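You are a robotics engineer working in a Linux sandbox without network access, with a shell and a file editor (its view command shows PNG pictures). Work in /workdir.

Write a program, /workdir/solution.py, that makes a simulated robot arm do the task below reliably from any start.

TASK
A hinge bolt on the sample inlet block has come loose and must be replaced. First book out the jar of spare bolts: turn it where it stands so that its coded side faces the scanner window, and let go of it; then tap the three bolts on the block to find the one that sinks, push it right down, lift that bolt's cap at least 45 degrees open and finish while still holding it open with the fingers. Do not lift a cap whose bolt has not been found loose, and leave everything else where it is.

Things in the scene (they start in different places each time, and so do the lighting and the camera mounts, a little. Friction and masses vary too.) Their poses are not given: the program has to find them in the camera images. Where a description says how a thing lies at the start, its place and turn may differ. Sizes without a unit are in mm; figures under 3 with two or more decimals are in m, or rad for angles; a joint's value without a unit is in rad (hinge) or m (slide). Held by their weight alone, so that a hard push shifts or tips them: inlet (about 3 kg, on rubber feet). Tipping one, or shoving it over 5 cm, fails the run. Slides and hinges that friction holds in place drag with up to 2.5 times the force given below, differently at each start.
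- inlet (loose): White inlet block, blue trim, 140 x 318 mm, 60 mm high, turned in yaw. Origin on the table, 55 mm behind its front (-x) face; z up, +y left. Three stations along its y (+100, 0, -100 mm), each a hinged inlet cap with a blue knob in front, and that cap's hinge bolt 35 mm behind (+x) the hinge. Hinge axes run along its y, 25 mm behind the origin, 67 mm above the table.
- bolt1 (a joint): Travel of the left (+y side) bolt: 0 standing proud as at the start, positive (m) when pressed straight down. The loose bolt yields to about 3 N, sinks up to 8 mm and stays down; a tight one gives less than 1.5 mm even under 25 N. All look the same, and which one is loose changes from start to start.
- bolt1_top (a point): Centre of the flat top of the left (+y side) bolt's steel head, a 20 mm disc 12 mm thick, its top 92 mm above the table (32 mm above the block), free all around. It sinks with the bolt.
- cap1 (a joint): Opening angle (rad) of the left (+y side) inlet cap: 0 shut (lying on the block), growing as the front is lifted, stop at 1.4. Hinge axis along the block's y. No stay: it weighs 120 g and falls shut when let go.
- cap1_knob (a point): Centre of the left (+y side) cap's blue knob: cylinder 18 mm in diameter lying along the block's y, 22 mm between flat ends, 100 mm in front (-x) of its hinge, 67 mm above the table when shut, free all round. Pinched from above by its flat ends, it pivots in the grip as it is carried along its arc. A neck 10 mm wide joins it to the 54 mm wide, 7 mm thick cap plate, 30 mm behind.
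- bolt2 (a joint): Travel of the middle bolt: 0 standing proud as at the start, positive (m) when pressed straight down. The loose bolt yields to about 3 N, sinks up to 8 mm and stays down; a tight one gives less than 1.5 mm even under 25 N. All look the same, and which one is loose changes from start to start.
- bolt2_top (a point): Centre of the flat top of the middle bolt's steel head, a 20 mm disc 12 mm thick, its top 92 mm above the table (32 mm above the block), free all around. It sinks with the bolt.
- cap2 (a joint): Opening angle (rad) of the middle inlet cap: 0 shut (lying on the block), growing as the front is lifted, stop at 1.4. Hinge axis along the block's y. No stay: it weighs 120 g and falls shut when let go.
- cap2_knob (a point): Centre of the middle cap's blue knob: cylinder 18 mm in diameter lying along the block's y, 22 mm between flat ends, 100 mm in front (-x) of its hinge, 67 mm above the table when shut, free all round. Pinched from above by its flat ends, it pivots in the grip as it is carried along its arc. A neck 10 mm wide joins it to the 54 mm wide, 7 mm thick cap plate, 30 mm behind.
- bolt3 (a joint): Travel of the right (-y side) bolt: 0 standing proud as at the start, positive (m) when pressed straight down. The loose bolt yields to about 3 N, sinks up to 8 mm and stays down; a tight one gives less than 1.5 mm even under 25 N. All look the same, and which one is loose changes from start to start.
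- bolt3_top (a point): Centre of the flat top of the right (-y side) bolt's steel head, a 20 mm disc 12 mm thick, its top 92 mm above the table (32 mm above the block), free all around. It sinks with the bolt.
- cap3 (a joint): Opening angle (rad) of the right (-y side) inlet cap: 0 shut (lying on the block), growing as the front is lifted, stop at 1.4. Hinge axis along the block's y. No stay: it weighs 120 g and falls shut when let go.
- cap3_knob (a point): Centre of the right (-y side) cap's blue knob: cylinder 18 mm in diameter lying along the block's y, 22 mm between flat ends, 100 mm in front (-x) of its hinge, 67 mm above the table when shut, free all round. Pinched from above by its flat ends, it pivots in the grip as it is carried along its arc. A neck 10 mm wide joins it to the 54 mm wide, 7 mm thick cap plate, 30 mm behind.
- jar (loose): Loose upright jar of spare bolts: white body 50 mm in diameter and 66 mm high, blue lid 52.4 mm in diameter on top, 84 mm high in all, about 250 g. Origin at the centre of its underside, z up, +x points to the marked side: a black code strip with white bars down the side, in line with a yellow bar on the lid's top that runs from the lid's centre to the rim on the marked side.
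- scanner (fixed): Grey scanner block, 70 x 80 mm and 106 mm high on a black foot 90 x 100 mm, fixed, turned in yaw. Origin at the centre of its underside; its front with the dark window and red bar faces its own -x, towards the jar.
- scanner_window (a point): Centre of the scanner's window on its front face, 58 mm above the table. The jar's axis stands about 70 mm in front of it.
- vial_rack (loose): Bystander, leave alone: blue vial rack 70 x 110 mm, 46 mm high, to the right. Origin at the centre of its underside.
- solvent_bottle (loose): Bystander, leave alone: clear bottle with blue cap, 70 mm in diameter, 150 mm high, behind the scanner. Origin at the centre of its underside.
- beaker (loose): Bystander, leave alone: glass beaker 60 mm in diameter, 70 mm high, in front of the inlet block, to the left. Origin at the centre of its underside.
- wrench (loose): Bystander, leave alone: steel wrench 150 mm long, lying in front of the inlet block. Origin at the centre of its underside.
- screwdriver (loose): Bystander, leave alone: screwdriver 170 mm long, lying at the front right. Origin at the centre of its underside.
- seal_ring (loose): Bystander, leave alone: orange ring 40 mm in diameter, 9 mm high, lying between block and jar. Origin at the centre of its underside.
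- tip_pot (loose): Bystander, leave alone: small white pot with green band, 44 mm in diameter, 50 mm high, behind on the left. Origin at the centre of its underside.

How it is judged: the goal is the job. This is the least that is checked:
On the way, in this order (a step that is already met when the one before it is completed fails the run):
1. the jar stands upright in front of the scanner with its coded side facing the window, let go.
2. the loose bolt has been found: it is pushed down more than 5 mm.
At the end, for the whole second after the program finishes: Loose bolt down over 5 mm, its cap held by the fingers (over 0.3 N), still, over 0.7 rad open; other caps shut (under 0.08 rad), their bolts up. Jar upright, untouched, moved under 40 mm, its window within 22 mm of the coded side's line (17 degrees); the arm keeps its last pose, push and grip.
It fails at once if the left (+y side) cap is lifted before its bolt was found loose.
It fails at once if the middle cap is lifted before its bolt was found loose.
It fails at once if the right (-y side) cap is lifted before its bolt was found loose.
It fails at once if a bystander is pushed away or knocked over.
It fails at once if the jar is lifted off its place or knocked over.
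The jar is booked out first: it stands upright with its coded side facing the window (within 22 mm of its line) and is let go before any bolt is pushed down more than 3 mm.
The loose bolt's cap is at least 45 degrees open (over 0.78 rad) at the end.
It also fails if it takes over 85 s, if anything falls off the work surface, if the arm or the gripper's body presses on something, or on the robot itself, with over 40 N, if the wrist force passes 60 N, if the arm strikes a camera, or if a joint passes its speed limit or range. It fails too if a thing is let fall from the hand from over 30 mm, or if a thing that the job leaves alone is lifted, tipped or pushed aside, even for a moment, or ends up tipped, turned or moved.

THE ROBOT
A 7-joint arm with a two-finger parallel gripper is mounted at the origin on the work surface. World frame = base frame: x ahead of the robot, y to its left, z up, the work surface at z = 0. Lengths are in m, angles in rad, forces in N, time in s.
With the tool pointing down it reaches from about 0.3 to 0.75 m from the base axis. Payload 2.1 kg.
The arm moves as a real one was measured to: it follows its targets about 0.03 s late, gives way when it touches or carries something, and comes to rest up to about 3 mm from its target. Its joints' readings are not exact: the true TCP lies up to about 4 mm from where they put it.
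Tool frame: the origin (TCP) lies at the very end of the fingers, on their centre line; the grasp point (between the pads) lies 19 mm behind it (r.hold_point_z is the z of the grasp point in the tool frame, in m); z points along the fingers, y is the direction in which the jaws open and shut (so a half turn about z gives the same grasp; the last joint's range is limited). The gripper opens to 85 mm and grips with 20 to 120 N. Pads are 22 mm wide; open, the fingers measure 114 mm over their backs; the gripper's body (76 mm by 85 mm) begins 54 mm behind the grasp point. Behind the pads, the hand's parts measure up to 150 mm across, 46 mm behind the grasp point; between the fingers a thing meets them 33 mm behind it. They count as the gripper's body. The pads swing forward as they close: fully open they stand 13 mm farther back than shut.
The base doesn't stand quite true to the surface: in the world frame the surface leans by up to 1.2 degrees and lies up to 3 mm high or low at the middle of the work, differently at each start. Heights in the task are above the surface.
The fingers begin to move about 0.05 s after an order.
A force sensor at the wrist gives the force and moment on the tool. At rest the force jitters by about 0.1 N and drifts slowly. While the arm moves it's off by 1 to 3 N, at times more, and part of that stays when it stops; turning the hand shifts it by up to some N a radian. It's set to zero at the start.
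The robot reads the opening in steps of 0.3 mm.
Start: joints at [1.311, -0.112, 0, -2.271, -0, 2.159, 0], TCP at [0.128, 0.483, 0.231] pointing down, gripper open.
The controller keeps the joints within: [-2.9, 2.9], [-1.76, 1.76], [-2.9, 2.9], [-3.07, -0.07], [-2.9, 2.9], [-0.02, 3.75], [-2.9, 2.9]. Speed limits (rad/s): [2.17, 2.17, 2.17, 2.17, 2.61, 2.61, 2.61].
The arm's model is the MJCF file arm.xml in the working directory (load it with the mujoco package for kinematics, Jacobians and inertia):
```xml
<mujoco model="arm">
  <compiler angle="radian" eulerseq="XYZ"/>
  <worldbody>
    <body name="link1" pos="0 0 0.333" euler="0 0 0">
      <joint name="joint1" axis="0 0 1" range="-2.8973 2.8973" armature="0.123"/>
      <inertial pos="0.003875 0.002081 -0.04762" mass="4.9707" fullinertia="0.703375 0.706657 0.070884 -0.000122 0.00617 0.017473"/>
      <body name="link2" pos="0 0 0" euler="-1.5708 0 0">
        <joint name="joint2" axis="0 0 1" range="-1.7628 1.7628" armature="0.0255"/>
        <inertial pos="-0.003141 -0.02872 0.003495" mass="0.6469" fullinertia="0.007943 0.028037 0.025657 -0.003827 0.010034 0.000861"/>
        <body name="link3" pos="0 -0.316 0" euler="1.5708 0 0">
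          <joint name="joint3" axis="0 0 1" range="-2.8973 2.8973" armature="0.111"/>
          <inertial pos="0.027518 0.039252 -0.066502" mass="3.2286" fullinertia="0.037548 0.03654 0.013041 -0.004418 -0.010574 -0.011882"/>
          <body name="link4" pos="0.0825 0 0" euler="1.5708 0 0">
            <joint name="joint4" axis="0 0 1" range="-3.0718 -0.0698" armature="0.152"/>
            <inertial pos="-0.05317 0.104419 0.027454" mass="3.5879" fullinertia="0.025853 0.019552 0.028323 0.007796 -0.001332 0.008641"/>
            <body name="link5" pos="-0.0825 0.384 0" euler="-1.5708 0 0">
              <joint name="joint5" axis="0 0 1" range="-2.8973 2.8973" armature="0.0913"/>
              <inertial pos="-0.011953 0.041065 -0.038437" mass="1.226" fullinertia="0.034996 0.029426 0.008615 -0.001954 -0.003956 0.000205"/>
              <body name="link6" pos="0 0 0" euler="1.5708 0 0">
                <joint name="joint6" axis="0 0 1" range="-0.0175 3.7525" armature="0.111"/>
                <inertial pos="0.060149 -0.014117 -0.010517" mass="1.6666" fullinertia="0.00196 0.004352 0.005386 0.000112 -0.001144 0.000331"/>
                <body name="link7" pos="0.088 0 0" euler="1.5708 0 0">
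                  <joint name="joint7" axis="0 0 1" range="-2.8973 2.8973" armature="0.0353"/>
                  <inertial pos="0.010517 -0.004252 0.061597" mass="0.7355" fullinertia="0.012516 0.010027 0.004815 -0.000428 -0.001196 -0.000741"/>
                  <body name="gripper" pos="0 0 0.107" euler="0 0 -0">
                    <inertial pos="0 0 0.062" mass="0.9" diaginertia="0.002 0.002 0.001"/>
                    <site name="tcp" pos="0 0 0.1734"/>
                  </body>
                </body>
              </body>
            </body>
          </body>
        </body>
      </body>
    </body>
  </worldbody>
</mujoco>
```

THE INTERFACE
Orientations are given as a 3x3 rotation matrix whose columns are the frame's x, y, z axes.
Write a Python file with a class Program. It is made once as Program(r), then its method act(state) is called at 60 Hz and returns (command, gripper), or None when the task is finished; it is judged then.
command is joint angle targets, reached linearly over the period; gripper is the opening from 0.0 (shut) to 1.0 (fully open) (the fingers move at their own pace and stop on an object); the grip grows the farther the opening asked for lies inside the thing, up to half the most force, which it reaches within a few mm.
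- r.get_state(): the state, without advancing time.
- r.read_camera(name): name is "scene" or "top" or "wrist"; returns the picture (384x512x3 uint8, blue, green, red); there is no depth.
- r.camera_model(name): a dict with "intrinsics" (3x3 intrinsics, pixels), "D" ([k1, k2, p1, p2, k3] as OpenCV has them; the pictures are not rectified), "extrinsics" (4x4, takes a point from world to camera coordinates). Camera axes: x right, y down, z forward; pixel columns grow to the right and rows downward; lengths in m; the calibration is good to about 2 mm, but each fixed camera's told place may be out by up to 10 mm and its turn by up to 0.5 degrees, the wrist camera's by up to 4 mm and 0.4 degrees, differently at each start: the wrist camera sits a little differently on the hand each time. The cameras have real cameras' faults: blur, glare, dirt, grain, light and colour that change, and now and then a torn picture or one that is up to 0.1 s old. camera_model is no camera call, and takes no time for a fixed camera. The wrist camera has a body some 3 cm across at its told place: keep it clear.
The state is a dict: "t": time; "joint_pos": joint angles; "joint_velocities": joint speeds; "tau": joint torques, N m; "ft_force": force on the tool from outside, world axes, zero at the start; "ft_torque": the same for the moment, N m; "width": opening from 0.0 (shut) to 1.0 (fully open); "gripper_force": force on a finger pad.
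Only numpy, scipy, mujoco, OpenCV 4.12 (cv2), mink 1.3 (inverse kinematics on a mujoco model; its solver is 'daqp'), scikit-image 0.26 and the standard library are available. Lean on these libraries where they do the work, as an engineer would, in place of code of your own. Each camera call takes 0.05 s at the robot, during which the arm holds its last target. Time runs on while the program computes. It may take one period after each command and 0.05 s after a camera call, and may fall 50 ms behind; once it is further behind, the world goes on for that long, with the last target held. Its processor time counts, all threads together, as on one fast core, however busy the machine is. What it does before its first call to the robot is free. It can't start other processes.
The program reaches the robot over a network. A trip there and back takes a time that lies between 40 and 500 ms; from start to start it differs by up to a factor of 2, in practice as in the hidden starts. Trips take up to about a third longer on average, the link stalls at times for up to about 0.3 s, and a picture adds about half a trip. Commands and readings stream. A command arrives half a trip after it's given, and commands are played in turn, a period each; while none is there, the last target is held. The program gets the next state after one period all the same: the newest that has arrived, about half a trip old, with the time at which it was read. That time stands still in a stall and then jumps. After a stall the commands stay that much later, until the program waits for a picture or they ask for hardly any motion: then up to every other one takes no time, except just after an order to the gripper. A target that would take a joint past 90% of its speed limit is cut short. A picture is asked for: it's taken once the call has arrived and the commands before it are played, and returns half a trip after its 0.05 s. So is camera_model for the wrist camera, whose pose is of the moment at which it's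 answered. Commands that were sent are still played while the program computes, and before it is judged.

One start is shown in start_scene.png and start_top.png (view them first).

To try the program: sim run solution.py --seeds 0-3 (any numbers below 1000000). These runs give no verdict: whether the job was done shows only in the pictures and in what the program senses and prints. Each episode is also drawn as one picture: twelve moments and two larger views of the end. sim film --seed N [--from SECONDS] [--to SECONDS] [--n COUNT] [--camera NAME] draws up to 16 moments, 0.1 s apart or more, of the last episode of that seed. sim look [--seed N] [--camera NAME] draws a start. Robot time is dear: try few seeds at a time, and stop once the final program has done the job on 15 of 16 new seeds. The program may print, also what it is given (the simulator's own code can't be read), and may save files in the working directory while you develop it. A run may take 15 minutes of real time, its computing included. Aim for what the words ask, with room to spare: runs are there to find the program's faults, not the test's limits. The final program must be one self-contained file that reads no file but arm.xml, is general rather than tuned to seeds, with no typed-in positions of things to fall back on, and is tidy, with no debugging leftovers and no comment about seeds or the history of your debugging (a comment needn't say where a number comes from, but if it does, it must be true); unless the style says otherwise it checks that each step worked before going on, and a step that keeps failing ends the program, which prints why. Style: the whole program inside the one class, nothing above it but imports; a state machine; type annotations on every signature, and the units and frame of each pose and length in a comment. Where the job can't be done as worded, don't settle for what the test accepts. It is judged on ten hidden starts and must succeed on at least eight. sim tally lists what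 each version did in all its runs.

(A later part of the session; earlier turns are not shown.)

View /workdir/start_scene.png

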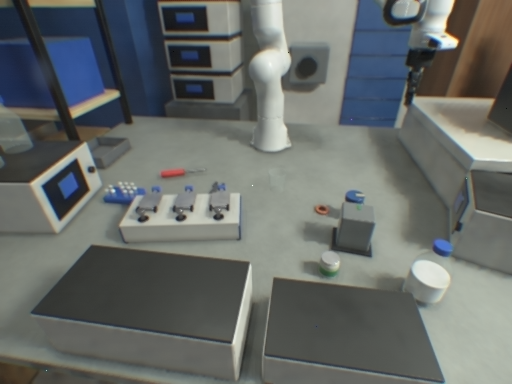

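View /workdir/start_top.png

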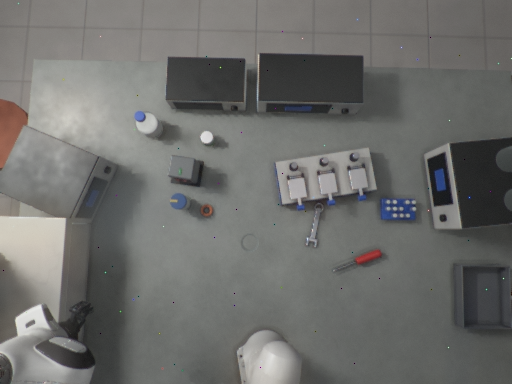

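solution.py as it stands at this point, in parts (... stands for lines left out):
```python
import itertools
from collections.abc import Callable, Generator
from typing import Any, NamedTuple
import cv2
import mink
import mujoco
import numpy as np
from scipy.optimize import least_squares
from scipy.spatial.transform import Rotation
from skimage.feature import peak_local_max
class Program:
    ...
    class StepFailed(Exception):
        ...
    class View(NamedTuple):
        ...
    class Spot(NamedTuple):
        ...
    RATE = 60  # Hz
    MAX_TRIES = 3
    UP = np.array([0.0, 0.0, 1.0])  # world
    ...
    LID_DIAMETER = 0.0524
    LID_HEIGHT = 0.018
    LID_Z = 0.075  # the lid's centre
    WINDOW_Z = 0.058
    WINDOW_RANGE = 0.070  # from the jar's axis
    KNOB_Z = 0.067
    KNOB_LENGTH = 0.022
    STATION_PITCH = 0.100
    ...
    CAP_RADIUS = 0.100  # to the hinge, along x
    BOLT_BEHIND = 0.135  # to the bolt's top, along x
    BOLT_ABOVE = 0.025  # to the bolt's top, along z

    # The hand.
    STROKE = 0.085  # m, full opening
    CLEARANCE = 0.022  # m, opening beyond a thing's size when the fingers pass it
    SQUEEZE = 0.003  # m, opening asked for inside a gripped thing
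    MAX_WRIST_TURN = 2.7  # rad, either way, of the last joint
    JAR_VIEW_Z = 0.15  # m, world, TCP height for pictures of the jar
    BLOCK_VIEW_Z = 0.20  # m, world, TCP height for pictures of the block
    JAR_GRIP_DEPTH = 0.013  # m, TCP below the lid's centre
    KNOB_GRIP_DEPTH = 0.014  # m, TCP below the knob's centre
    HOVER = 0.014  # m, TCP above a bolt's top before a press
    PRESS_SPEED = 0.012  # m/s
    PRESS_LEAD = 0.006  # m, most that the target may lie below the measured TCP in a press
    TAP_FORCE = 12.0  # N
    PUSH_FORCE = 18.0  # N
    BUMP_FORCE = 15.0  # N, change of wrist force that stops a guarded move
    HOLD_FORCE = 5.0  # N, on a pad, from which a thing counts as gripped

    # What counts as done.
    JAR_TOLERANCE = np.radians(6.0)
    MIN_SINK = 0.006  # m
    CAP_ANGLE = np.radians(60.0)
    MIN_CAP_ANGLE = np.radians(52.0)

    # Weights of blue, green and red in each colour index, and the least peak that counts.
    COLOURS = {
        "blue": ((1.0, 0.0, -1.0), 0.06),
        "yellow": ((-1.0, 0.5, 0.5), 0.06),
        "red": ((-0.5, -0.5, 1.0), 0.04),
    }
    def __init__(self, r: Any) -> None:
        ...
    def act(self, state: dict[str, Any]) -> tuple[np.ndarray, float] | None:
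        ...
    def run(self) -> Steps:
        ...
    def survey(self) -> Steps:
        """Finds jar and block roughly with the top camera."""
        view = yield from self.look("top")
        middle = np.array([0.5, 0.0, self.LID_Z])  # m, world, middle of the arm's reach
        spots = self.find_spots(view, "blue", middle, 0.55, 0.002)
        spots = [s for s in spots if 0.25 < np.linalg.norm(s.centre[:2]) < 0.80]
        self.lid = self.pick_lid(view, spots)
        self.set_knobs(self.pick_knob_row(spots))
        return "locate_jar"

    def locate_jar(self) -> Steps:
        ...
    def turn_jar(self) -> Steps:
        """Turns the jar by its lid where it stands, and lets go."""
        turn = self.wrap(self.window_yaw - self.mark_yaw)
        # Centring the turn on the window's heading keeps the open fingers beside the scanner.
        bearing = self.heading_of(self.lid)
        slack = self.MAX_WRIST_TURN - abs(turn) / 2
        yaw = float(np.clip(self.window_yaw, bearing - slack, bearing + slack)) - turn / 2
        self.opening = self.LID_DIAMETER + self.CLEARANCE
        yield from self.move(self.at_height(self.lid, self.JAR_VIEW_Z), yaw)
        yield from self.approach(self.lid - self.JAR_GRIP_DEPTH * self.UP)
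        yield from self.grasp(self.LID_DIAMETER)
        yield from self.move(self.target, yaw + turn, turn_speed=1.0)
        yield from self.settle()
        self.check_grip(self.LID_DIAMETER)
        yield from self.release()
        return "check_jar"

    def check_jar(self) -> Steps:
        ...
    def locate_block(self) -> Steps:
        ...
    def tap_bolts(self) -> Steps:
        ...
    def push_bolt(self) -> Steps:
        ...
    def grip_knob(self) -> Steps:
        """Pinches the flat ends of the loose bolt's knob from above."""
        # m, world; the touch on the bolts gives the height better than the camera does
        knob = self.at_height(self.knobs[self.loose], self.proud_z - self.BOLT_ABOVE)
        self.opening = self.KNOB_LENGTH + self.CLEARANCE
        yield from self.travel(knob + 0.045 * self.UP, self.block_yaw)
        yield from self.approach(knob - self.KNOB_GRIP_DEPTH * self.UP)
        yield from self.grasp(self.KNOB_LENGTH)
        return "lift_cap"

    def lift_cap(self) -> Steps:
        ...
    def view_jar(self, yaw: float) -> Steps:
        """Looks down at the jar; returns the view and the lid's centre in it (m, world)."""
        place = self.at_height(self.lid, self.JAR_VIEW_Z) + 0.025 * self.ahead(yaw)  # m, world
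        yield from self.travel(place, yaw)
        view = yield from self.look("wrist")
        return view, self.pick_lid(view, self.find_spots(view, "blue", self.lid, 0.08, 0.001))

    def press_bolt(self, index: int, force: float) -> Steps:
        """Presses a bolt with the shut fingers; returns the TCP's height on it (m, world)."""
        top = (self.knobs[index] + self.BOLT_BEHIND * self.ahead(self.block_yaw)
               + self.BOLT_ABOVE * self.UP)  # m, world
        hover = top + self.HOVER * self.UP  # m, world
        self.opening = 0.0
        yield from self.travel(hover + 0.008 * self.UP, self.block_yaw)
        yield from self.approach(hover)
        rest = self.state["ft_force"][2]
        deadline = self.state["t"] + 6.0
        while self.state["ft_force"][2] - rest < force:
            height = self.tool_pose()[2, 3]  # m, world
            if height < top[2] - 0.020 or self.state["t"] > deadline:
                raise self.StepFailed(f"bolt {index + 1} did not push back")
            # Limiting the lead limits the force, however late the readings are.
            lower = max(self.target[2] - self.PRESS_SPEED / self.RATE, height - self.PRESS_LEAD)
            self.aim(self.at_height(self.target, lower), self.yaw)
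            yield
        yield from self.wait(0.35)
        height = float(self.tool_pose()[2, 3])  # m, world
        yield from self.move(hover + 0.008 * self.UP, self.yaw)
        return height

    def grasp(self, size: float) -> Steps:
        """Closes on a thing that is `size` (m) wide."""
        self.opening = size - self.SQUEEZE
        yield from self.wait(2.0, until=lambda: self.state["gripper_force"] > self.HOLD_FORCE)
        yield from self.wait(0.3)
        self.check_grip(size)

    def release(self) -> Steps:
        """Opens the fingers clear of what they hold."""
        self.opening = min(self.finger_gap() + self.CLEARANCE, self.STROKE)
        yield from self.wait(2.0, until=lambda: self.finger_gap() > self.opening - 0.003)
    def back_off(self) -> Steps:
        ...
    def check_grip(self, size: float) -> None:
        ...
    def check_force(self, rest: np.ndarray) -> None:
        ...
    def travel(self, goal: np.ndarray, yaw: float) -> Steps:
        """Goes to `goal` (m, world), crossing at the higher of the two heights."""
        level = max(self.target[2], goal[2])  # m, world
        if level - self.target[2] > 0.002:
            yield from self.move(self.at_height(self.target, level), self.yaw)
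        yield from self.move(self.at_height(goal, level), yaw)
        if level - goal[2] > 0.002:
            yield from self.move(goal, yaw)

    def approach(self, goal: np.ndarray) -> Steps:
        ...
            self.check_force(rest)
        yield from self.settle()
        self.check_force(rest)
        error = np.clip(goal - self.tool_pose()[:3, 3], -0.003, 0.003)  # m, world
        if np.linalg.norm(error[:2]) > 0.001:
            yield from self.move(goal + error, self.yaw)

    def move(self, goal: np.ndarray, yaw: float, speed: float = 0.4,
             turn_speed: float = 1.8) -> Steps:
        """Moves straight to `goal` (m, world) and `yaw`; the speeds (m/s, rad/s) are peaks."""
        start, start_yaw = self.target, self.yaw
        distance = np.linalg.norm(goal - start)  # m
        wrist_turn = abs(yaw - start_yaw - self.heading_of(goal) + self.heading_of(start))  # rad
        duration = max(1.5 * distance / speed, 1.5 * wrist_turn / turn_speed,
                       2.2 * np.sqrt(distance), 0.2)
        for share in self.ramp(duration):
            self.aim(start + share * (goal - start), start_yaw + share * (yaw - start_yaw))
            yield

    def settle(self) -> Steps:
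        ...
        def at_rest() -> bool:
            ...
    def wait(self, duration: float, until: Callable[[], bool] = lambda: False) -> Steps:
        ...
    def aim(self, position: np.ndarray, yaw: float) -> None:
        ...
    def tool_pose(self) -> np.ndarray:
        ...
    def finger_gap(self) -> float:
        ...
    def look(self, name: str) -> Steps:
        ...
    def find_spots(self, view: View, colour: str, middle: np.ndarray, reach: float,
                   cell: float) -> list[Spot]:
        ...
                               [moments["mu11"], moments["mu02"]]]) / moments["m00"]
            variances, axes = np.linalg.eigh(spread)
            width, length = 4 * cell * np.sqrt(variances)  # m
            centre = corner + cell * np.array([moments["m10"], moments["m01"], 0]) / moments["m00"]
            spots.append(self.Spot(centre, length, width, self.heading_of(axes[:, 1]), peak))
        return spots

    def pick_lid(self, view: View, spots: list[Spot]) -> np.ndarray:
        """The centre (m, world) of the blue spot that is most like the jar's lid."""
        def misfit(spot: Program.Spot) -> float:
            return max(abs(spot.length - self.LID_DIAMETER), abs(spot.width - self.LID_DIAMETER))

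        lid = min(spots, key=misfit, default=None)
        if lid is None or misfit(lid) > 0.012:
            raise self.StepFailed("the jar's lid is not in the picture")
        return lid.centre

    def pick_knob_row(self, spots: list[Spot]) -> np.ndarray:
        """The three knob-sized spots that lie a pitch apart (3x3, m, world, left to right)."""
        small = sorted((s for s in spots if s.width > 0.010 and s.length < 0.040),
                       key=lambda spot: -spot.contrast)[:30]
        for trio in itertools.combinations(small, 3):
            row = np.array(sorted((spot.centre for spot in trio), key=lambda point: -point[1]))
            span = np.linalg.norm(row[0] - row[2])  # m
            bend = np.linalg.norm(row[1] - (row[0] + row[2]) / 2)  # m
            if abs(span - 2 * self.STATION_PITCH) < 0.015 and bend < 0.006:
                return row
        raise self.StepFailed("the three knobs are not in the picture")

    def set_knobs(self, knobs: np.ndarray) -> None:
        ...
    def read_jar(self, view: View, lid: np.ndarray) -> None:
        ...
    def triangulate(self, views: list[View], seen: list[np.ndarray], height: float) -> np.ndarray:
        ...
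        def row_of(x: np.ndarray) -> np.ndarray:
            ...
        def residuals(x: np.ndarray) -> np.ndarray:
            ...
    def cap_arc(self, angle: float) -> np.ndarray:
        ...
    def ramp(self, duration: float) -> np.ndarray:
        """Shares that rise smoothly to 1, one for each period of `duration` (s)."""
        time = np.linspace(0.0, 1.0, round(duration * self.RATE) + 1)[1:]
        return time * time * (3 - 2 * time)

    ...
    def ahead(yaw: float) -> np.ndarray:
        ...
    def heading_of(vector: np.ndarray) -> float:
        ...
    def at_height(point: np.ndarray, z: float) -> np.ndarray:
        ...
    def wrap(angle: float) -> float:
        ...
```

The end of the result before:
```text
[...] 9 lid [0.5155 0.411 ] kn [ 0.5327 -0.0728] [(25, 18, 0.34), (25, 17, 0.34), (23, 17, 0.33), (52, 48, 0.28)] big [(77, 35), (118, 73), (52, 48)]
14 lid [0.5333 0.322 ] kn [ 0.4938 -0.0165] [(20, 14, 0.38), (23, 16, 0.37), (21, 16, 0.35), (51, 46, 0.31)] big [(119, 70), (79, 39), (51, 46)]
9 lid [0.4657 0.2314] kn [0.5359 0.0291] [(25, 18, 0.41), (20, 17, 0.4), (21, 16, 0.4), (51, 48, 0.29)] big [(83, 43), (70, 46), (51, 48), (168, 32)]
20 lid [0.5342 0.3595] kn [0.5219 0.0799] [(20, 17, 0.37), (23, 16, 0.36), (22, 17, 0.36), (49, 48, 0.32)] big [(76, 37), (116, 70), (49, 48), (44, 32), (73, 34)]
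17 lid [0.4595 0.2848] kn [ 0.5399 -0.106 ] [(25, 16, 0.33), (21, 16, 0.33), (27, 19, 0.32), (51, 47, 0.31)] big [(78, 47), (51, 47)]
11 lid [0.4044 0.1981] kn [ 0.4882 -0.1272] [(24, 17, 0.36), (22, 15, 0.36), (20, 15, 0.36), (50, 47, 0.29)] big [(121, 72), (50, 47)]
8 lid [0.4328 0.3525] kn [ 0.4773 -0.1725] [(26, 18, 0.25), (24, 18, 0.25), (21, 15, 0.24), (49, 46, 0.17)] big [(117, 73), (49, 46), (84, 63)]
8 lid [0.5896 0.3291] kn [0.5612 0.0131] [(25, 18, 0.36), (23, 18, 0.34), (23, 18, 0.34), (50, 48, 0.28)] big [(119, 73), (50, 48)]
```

```bash
cd /workdir; python - <<'E'
s=open('solution.py').read()
s=s.replace("self.pick_lid(view, ","self.pick_lid(").replace("pick_lid(self, view: View, ","pick_lid(self, ").replace("s.length < 0.040","s.length < 0.045")
open('solution.py','w').write(s)
E
sed -i 's/pick_lid(v,/pick_lid(/' dev/off.py
cat > dev/wrap.txt <<'E'

import pickle
Base=Program
class Program(Base):
    def __init__(s,r):
        np.set_printoptions(precision=4,suppress=True)
        s.log=[]; s.views=[]; s.cur=''
        super().__init__(r)
        def w(n,f):
            def g():
                s.cur=n; print(f"[{s.state['t']:.1f}] {n}"); return (yield from f())
            return g
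        s.states={n:(w(n,f),b) for n,(f,b) in s.states.items()}
    def look(s,n):
        v=yield from super().look(n); s.views.append((s.cur,v.image.astype(np.uint8),*v[1:])); return v
    def press_bolt(s,i,f):
        h=yield from super().press_bolt(i,f); print('  bolt',i+1,round(h*1e3,1),'vision',round(s.knobs[i,2]*1e3+25,1)); return h
    def read_jar(s,v,l):
        super().read_jar(v,l); print('  lid',s.lid,l,np.degrees([s.mark_yaw,s.window_yaw]))
    def act(s,st):
        o=super().act(st); T=s.tool_pose()
        s.log.append((s.cur,[st['t'],*T[:3,3],*s.target,*st['ft_force'],st['width']*85,st['gripper_force'],s.opening*1e3,*st['ft_torque']]))
        if o is None:
            v=Base.View(s.r.read_camera('wrist'),0,0,0); s.views.append(('end',v.image,0,0,0))
            n='dev/l_%d.pkl'%int(abs(s.cameras['top']['extrinsics'][0,3])*1e6); print(n,s.knobs[1],np.degrees(s.block_yaw))
            pickle.dump((s.log,s.views),open(n,'wb'))
        return o
E
cat > dev/plot.py <<'E'
import sys,pickle,numpy as np,cv2
L,V=pickle.load(open(sys.argv[1],'rb')); A=np.array([l[1] for l in L]); t=A[:,0]
t0,t1=(float(sys.argv[2]),float(sys.argv[3])) if len(sys.argv)>2 else (0,t[-1])
m=(t>=t0)&(t<=t1); W=1600
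def panel(Y,lo,hi,step,name):
    im=np.full((260,W,3),255,np.uint8); fy=lambda y:(250-(y-lo)/(hi-lo)*240)
    for g in np.arange(np.ceil(lo/step)*step,hi,step): cv2.line(im,(0,int(fy(g))),(W,int(fy(g))),(220,)*3); cv2.putText(im,f'{g:g}',(0,int(fy(g))),0,.35,(0,0,0))
    for g in np.arange(np.ceil(t0),t1,2): x=int((g-t0)/(t1-t0)*W); cv2.line(im,(x,0),(x,260),(230,)*3); cv2.putText(im,f'{g:g}',(x,258),0,.35,(0,0,0))
    for y,c in zip(Y.T,[(0,0,255),(0,160,0),(255,0,0)]): cv2.polylines(im,[np.c_[(t[m]-t0)/(t1-t0)*W,fy(y[m])].astype(np.int32)],False,c)
    cv2.putText(im,name,(60,15),0,.5,(0,0,0)); return im
cv2.imwrite('m.png',np.vstack([panel(A[:,7:10],-15,28,5,'F'),panel(A[:,[3,6]]*1e3,45,160,10,'z meas, target'),panel((A[:,1:4]-A[:,4:7])*1e3,-8,8,2,'err'),panel(A[:,10:13],0,90,10,'gap, force, cmd')]))
E
cat solution.py dev/wrap.txt > dev/t.py; sim run dev/t.py --seeds 2
```

```text
seed 2: ran (81.17 s)
  peaks (forces smoothed over 0.04 s; joint_speed as a share of its limit): {'wrist_N': 11.93, 'joint_speed': 0.76}
  printed:
    [0.1] survey
    [1.1] locate_jar
      lid [0.3892 0.2741 0.0788] [0.3958 0.2767 0.075 ] [ 48.6116 -15.9294]
    [6.6] turn_jar
    [11.9] check_jar
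      lid [0.3892 0.2741 0.0788] [0.3971 0.2718 0.0788] [344.8405 -12.8901]
    jar booked out, its code 2.3 deg off the window
    [14.2] locate_block
    [21.5] tap_bolts
      bolt 1 84.7 vision 93.8
      bolt 2 91.1 vision 92.2
    tap_bolts failed: bolt 3 did not push back
    [41.1] locate_block
    [48.2] tap_bolts
    tap_bolts failed: bolt 1 did not push back
    [58.2] locate_block
    [64.8] tap_bolts
      bolt 1 84.7 vision 93.7
    tap_bolts failed: bolt 2 did not push back
    giving up: tap_bolts failed 3 times
    dev/l_46611.pkl [ 0.4886 -0.1333  0.0672] 11.634770624100241
seed 2 drawn, picture: /workdir/pics/film_5_2.png
1 run
```

```bash
cd /workdir; python dev/plot.py dev/l_46611.pkl 6 44
```

View /workdir/m.png

View /workdir/pics/film_5_2.png

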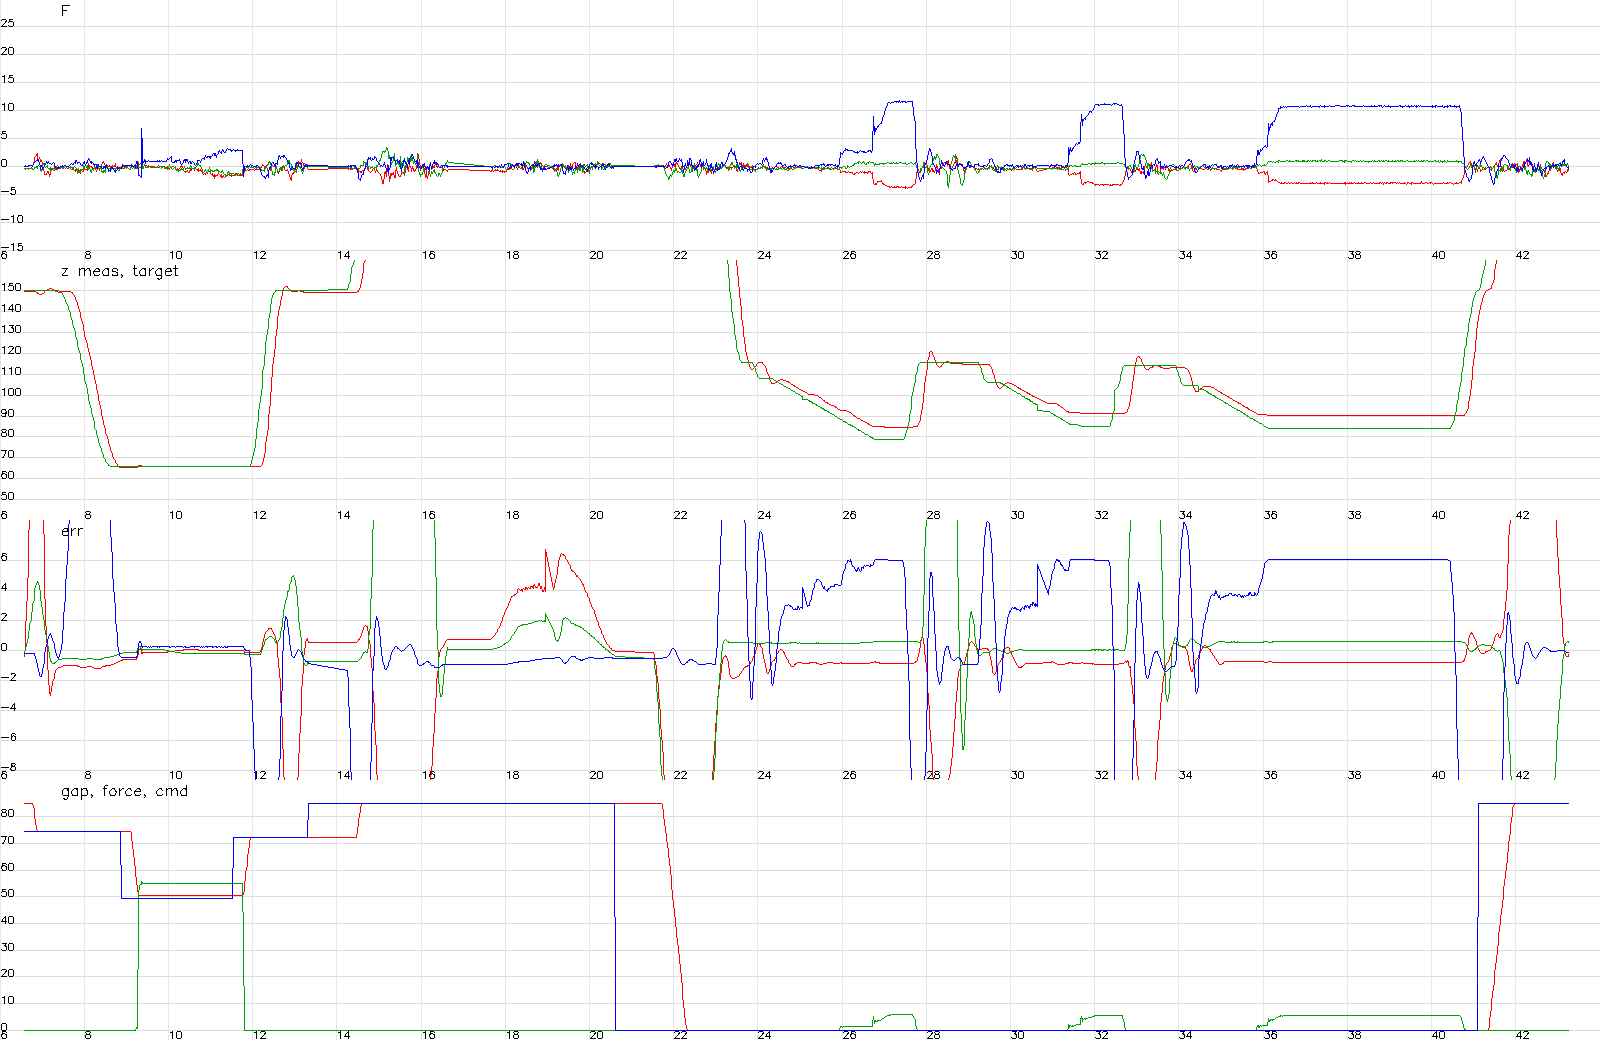

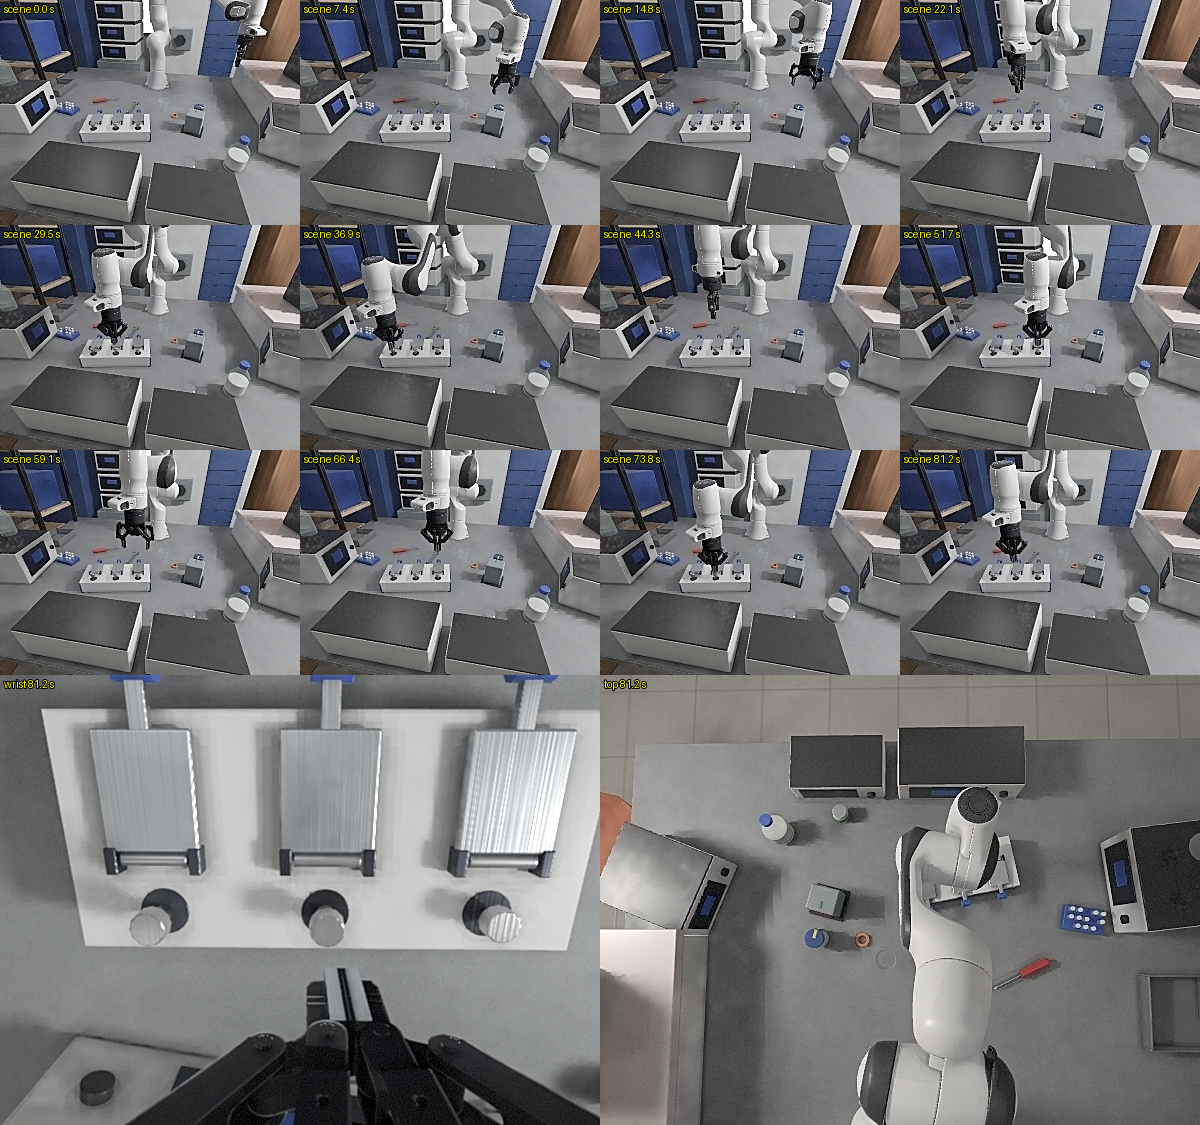

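```bash
cd /workdir; python - <<'E'
s=open('solution.py').read()
def R(a,b):
    global s
    assert a in s,a
    s=s.replace(a,b)
R("PRESS_LEAD = 0.006","PRESS_LEAD = 0.015")
R("PUSH_FORCE = 18.0","PUSH_FORCE = 16.0")
R("HOVER = 0.014","HOVER = 0.015")
R("""        yield from self.travel(hover + 0.008 * self.UP, self.block_yaw)
        yield from self.approach(hover)
""","""        yield from self.travel(hover, self.block_yaw)
        yield from self.settle()
""")
R("self.move(hover + 0.008 * self.UP, self.yaw)","self.move(hover, self.yaw)")
R("""max(1.5 * distance / speed, 1.5 * wrist_turn / turn_speed,
                       2.2 * np.sqrt(distance), 0.2)""","""max(1.875 * distance / speed, 1.875 * wrist_turn / turn_speed,
                       0.35 + 1.8 * np.sqrt(distance))""")
R("speed: float = 0.4,","speed: float = 0.5,")
R("turn_speed: float = 1.8","turn_speed: float = 2.0")
R("turn_speed=1.0","turn_speed=1.2")
R("time * time * (3 - 2 * time)","time ** 3 * (10 - 15 * time + 6 * time ** 2)")
R("Shares that rise smoothly to 1, one for each period of `duration` (s).","Minimum-jerk shares (peak rate 1.875 times the mean) over `duration` (s).")
open('solution.py','w').write(s)
E
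cat solution.py dev/wrap.txt > dev/t.py; sim run dev/t.py --seeds 2;  python dev/plot.py dev/l_46611.pkl 22 60
```

View /workdir/m.png

View /workdir/pics/film_6_2.png

```text
seed 2: ran (53.75 s)
  peaks (forces smoothed over 0.04 s; joint_speed as a share of its limit): {'wrist_N': 21.55, 'joint_speed': 0.77}
  printed:
    [0.1] survey
    [1.1] locate_jar
      lid [0.3893 0.2741 0.0788] [0.3959 0.2767 0.075 ] [ 48.7592 -15.7513]
    [6.7] turn_jar
    [12.3] check_jar
      lid [0.3893 0.2741 0.0788] [0.3972 0.2719 0.0788] [344.9143 -13.1404]
    jar booked out, its code 1.9 deg off the window
    [14.9] locate_block
    [22.8] tap_bolts
      bolt 1 84.5 vision 93.8
      bolt 2 90.8 vision 92.4
      bolt 3 89.7 vision 90.9
    [38.9] push_bolt
      bolt 1 84.4 vision 93.8
    bolt 1 is loose and 7.5 mm down
    [44.7] grip_knob
    [48.4] lift_cap
    holding cap 1 open at 55 deg
    dev/l_46611.pkl [ 0.4886 -0.1333  0.0674] 11.64167437397213
seed 2 drawn, picture: /workdir/pics/film_6_2.png
1 run
```

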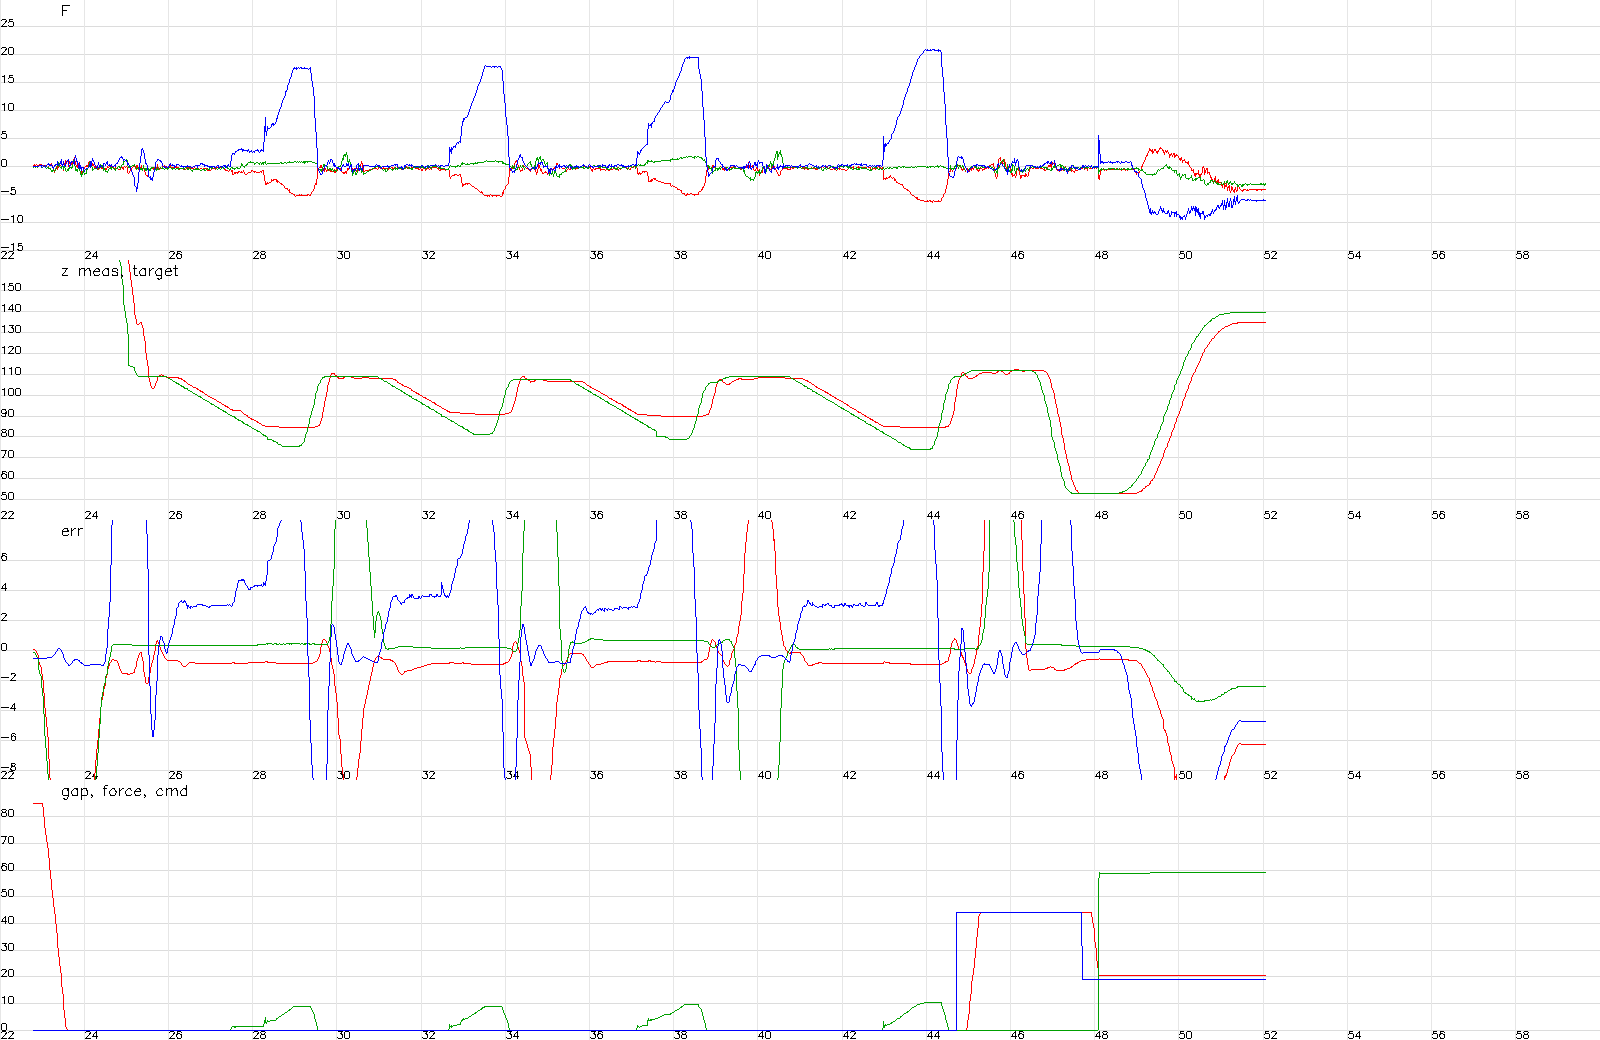

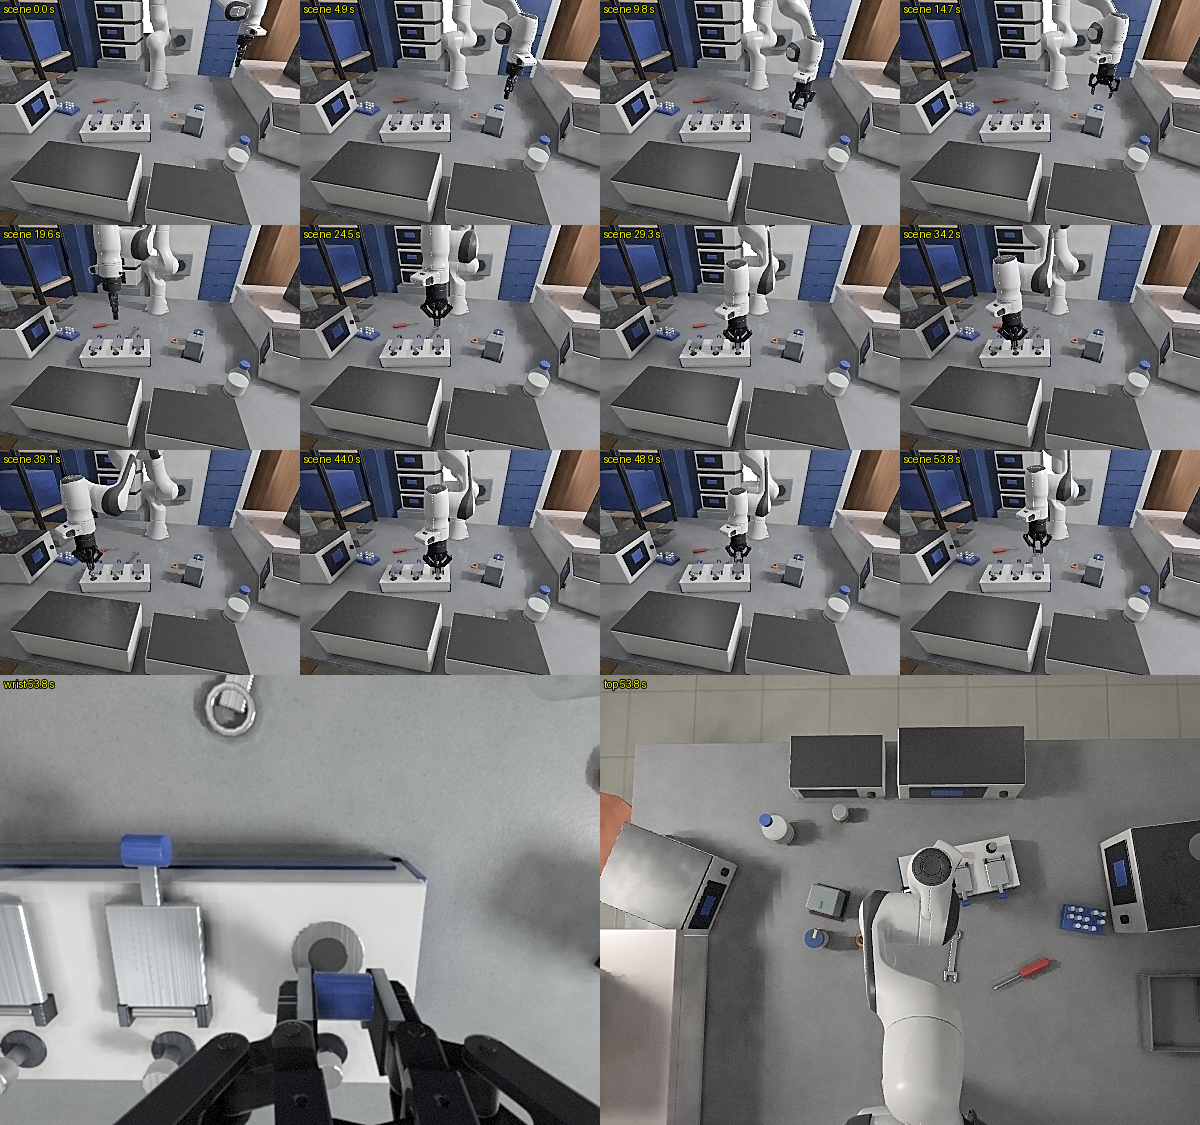

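```bash
cd /workdir; python - <<'E'
s=open('solution.py').read()
def R(a,b):
    global s
    assert a in s,a
    s=s.replace(a,b)
R("""    SQUEEZE = 0.003  # m, opening asked for inside a gripped thing
""","")
R("""    HOLD_FORCE = 5.0""","""    JAR_GRIP_FORCE = 30.0  # N, least on a pad
    KNOB_GRIP_FORCE = 15.0  # N, least on a pad; light, so that the knob pivots easily
    HOLD_FORCE = 5.0""")
R("self.grasp(self.LID_DIAMETER)","self.grasp(self.LID_DIAMETER, self.JAR_GRIP_FORCE)")
R("self.grasp(self.KNOB_LENGTH)","self.grasp(self.KNOB_LENGTH, self.KNOB_GRIP_FORCE)")
R('''    def grasp(self, size: float) -> Steps:
        """Closes on a thing that is `size` (m) wide."""
        self.opening = size - self.SQUEEZE
        yield from self.wait(2.0, until=lambda: self.state["gripper_force"] > self.HOLD_FORCE)
        yield from self.wait(0.3)
''','''    def grasp(self, size: float, force: float) -> Steps:
        """Closes on a thing that is `size` (m) wide, and tightens until `force` is reached."""
        self.opening = size
        yield from self.wait(1.5, until=lambda: self.finger_gap() < size + 0.002)
        yield from self.wait(0.15)
        while self.state["gripper_force"] < force and self.opening > size - 0.005:
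            self.opening -= force / 30e3  # m, about 1 mm for 30 N
            yield from self.wait(0.45)
''')
R("""            yield from self.move(goal, yaw)

    def approach""","""            yield from self.move(goal, yaw, speed=0.18)

    def approach""")
R("CAP_ANGLE = np.radians(60.0)","CAP_ANGLE = np.radians(63.0)")
open('solution.py','w').write(s)
E
cat >> dev/wrap.txt <<'E'
    def check_grip(s,size):
        print('  grip cmd %.1f gap %.1f F %.1f'%(s.opening*1e3,s.finger_gap()*1e3,s.state['gripper_force']),s.state['ft_force']); super().check_grip(size)
E
cat solution.py dev/wrap.txt > dev/t.py; sim run dev/t.py --seeds 11; sim run dev/t.py --seeds 1; python dev/plot.py dev/l_38689.pkl
```

View /workdir/m.png

```text
seed 11: ran (51.22 s)
  peaks (forces smoothed over 0.04 s; joint_speed as a share of its limit): {'wrist_N': 21.41, 'joint_speed': 0.78}
  printed:
    [0.1] survey
    [0.8] locate_jar
      lid [0.3961 0.362  0.0777] [0.401  0.3643 0.075 ] [89.0198 -7.6403]
    [5.7] turn_jar
      grip cmd 49.4 gap 50.4 F 44.9 [-0.9889 -0.0007  1.864 ]
      grip cmd 49.4 gap 50.4 F 44.9 [0.0483 1.2193 0.1913]
    [13.2] check_jar
      lid [0.3961 0.362  0.0777] [0.4003 0.3617 0.0777] [352.5753  -6.004 ]
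    jar booked out, its code 1.4 deg off the window
    [15.8] locate_block
    [23.1] tap_bolts
      bolt 1 91.4 vision 90.7
      bolt 2 92.0 vision 91.5
      bolt 3 85.2 vision 92.2
    [37.3] push_bolt
      bolt 3 85.0 vision 92.2
    bolt 3 is loose and 7.6 mm down
    [41.6] grip_knob
      grip cmd 21.0 gap 21.3 F 20.7 [-1.0374  2.6265  1.8097]
    [46.0] lift_cap
      grip cmd 21.0 gap 21.3 F 20.4 [-2.9345  2.4219 -0.2847]
    holding cap 3 open at 62 deg
    dev/l_38689.pkl [ 0.4308 -0.1727  0.0665] -12.068897259077529
seed 11 drawn, picture: /workdir/pics/film_7_11.png
1 run
seed 1: ran (52.44 s)
  peaks (forces smoothed over 0.04 s; joint_speed as a share of its limit): {'wrist_N': 20.88, 'joint_speed': 0.78}
  printed:
    [0.1] survey
    [0.8] locate_jar
      lid [0.4941 0.3497 0.0774] [0.4993 0.3477 0.075 ] [96.768   6.3332]
    [6.0] turn_jar
      grip cmd 50.4 gap 50.9 F 32.6 [-0.3692 -0.1775  0.9702]
      grip cmd 50.4 gap 50.9 F 32.7 [-0.9512 -0.746   3.5523]
    [13.1] check_jar
      lid [0.4941 0.3497 0.0774] [0.502  0.3469 0.0774] [7.198  8.8452]
    jar booked out, its code 1.6 deg off the window
    [15.5] locate_block
    [22.3] tap_bolts
      bolt 1 82.8 vision 94.4
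      bolt 2 90.3 vision 94.5
      bolt 3 90.5 vision 94.7
    [37.8] push_bolt
      bolt 1 82.6 vision 94.4
    bolt 1 is loose and 7.6 mm down
    [43.4] grip_knob
      grip cmd 21.0 gap 21.3 F 21.9 [-2.6184  1.4905  2.1622]
    [47.2] lift_cap
      grip cmd 21.0 gap 21.3 F 21.2 [-3.1589 -0.1379 -2.0155]
    holding cap 1 open at 60 deg
    dev/l_5685.pkl [ 0.5442 -0.0214  0.0695] -1.481608489304783
seed 1 drawn, picture: /workdir/pics/film_8_1.png
1 run
```

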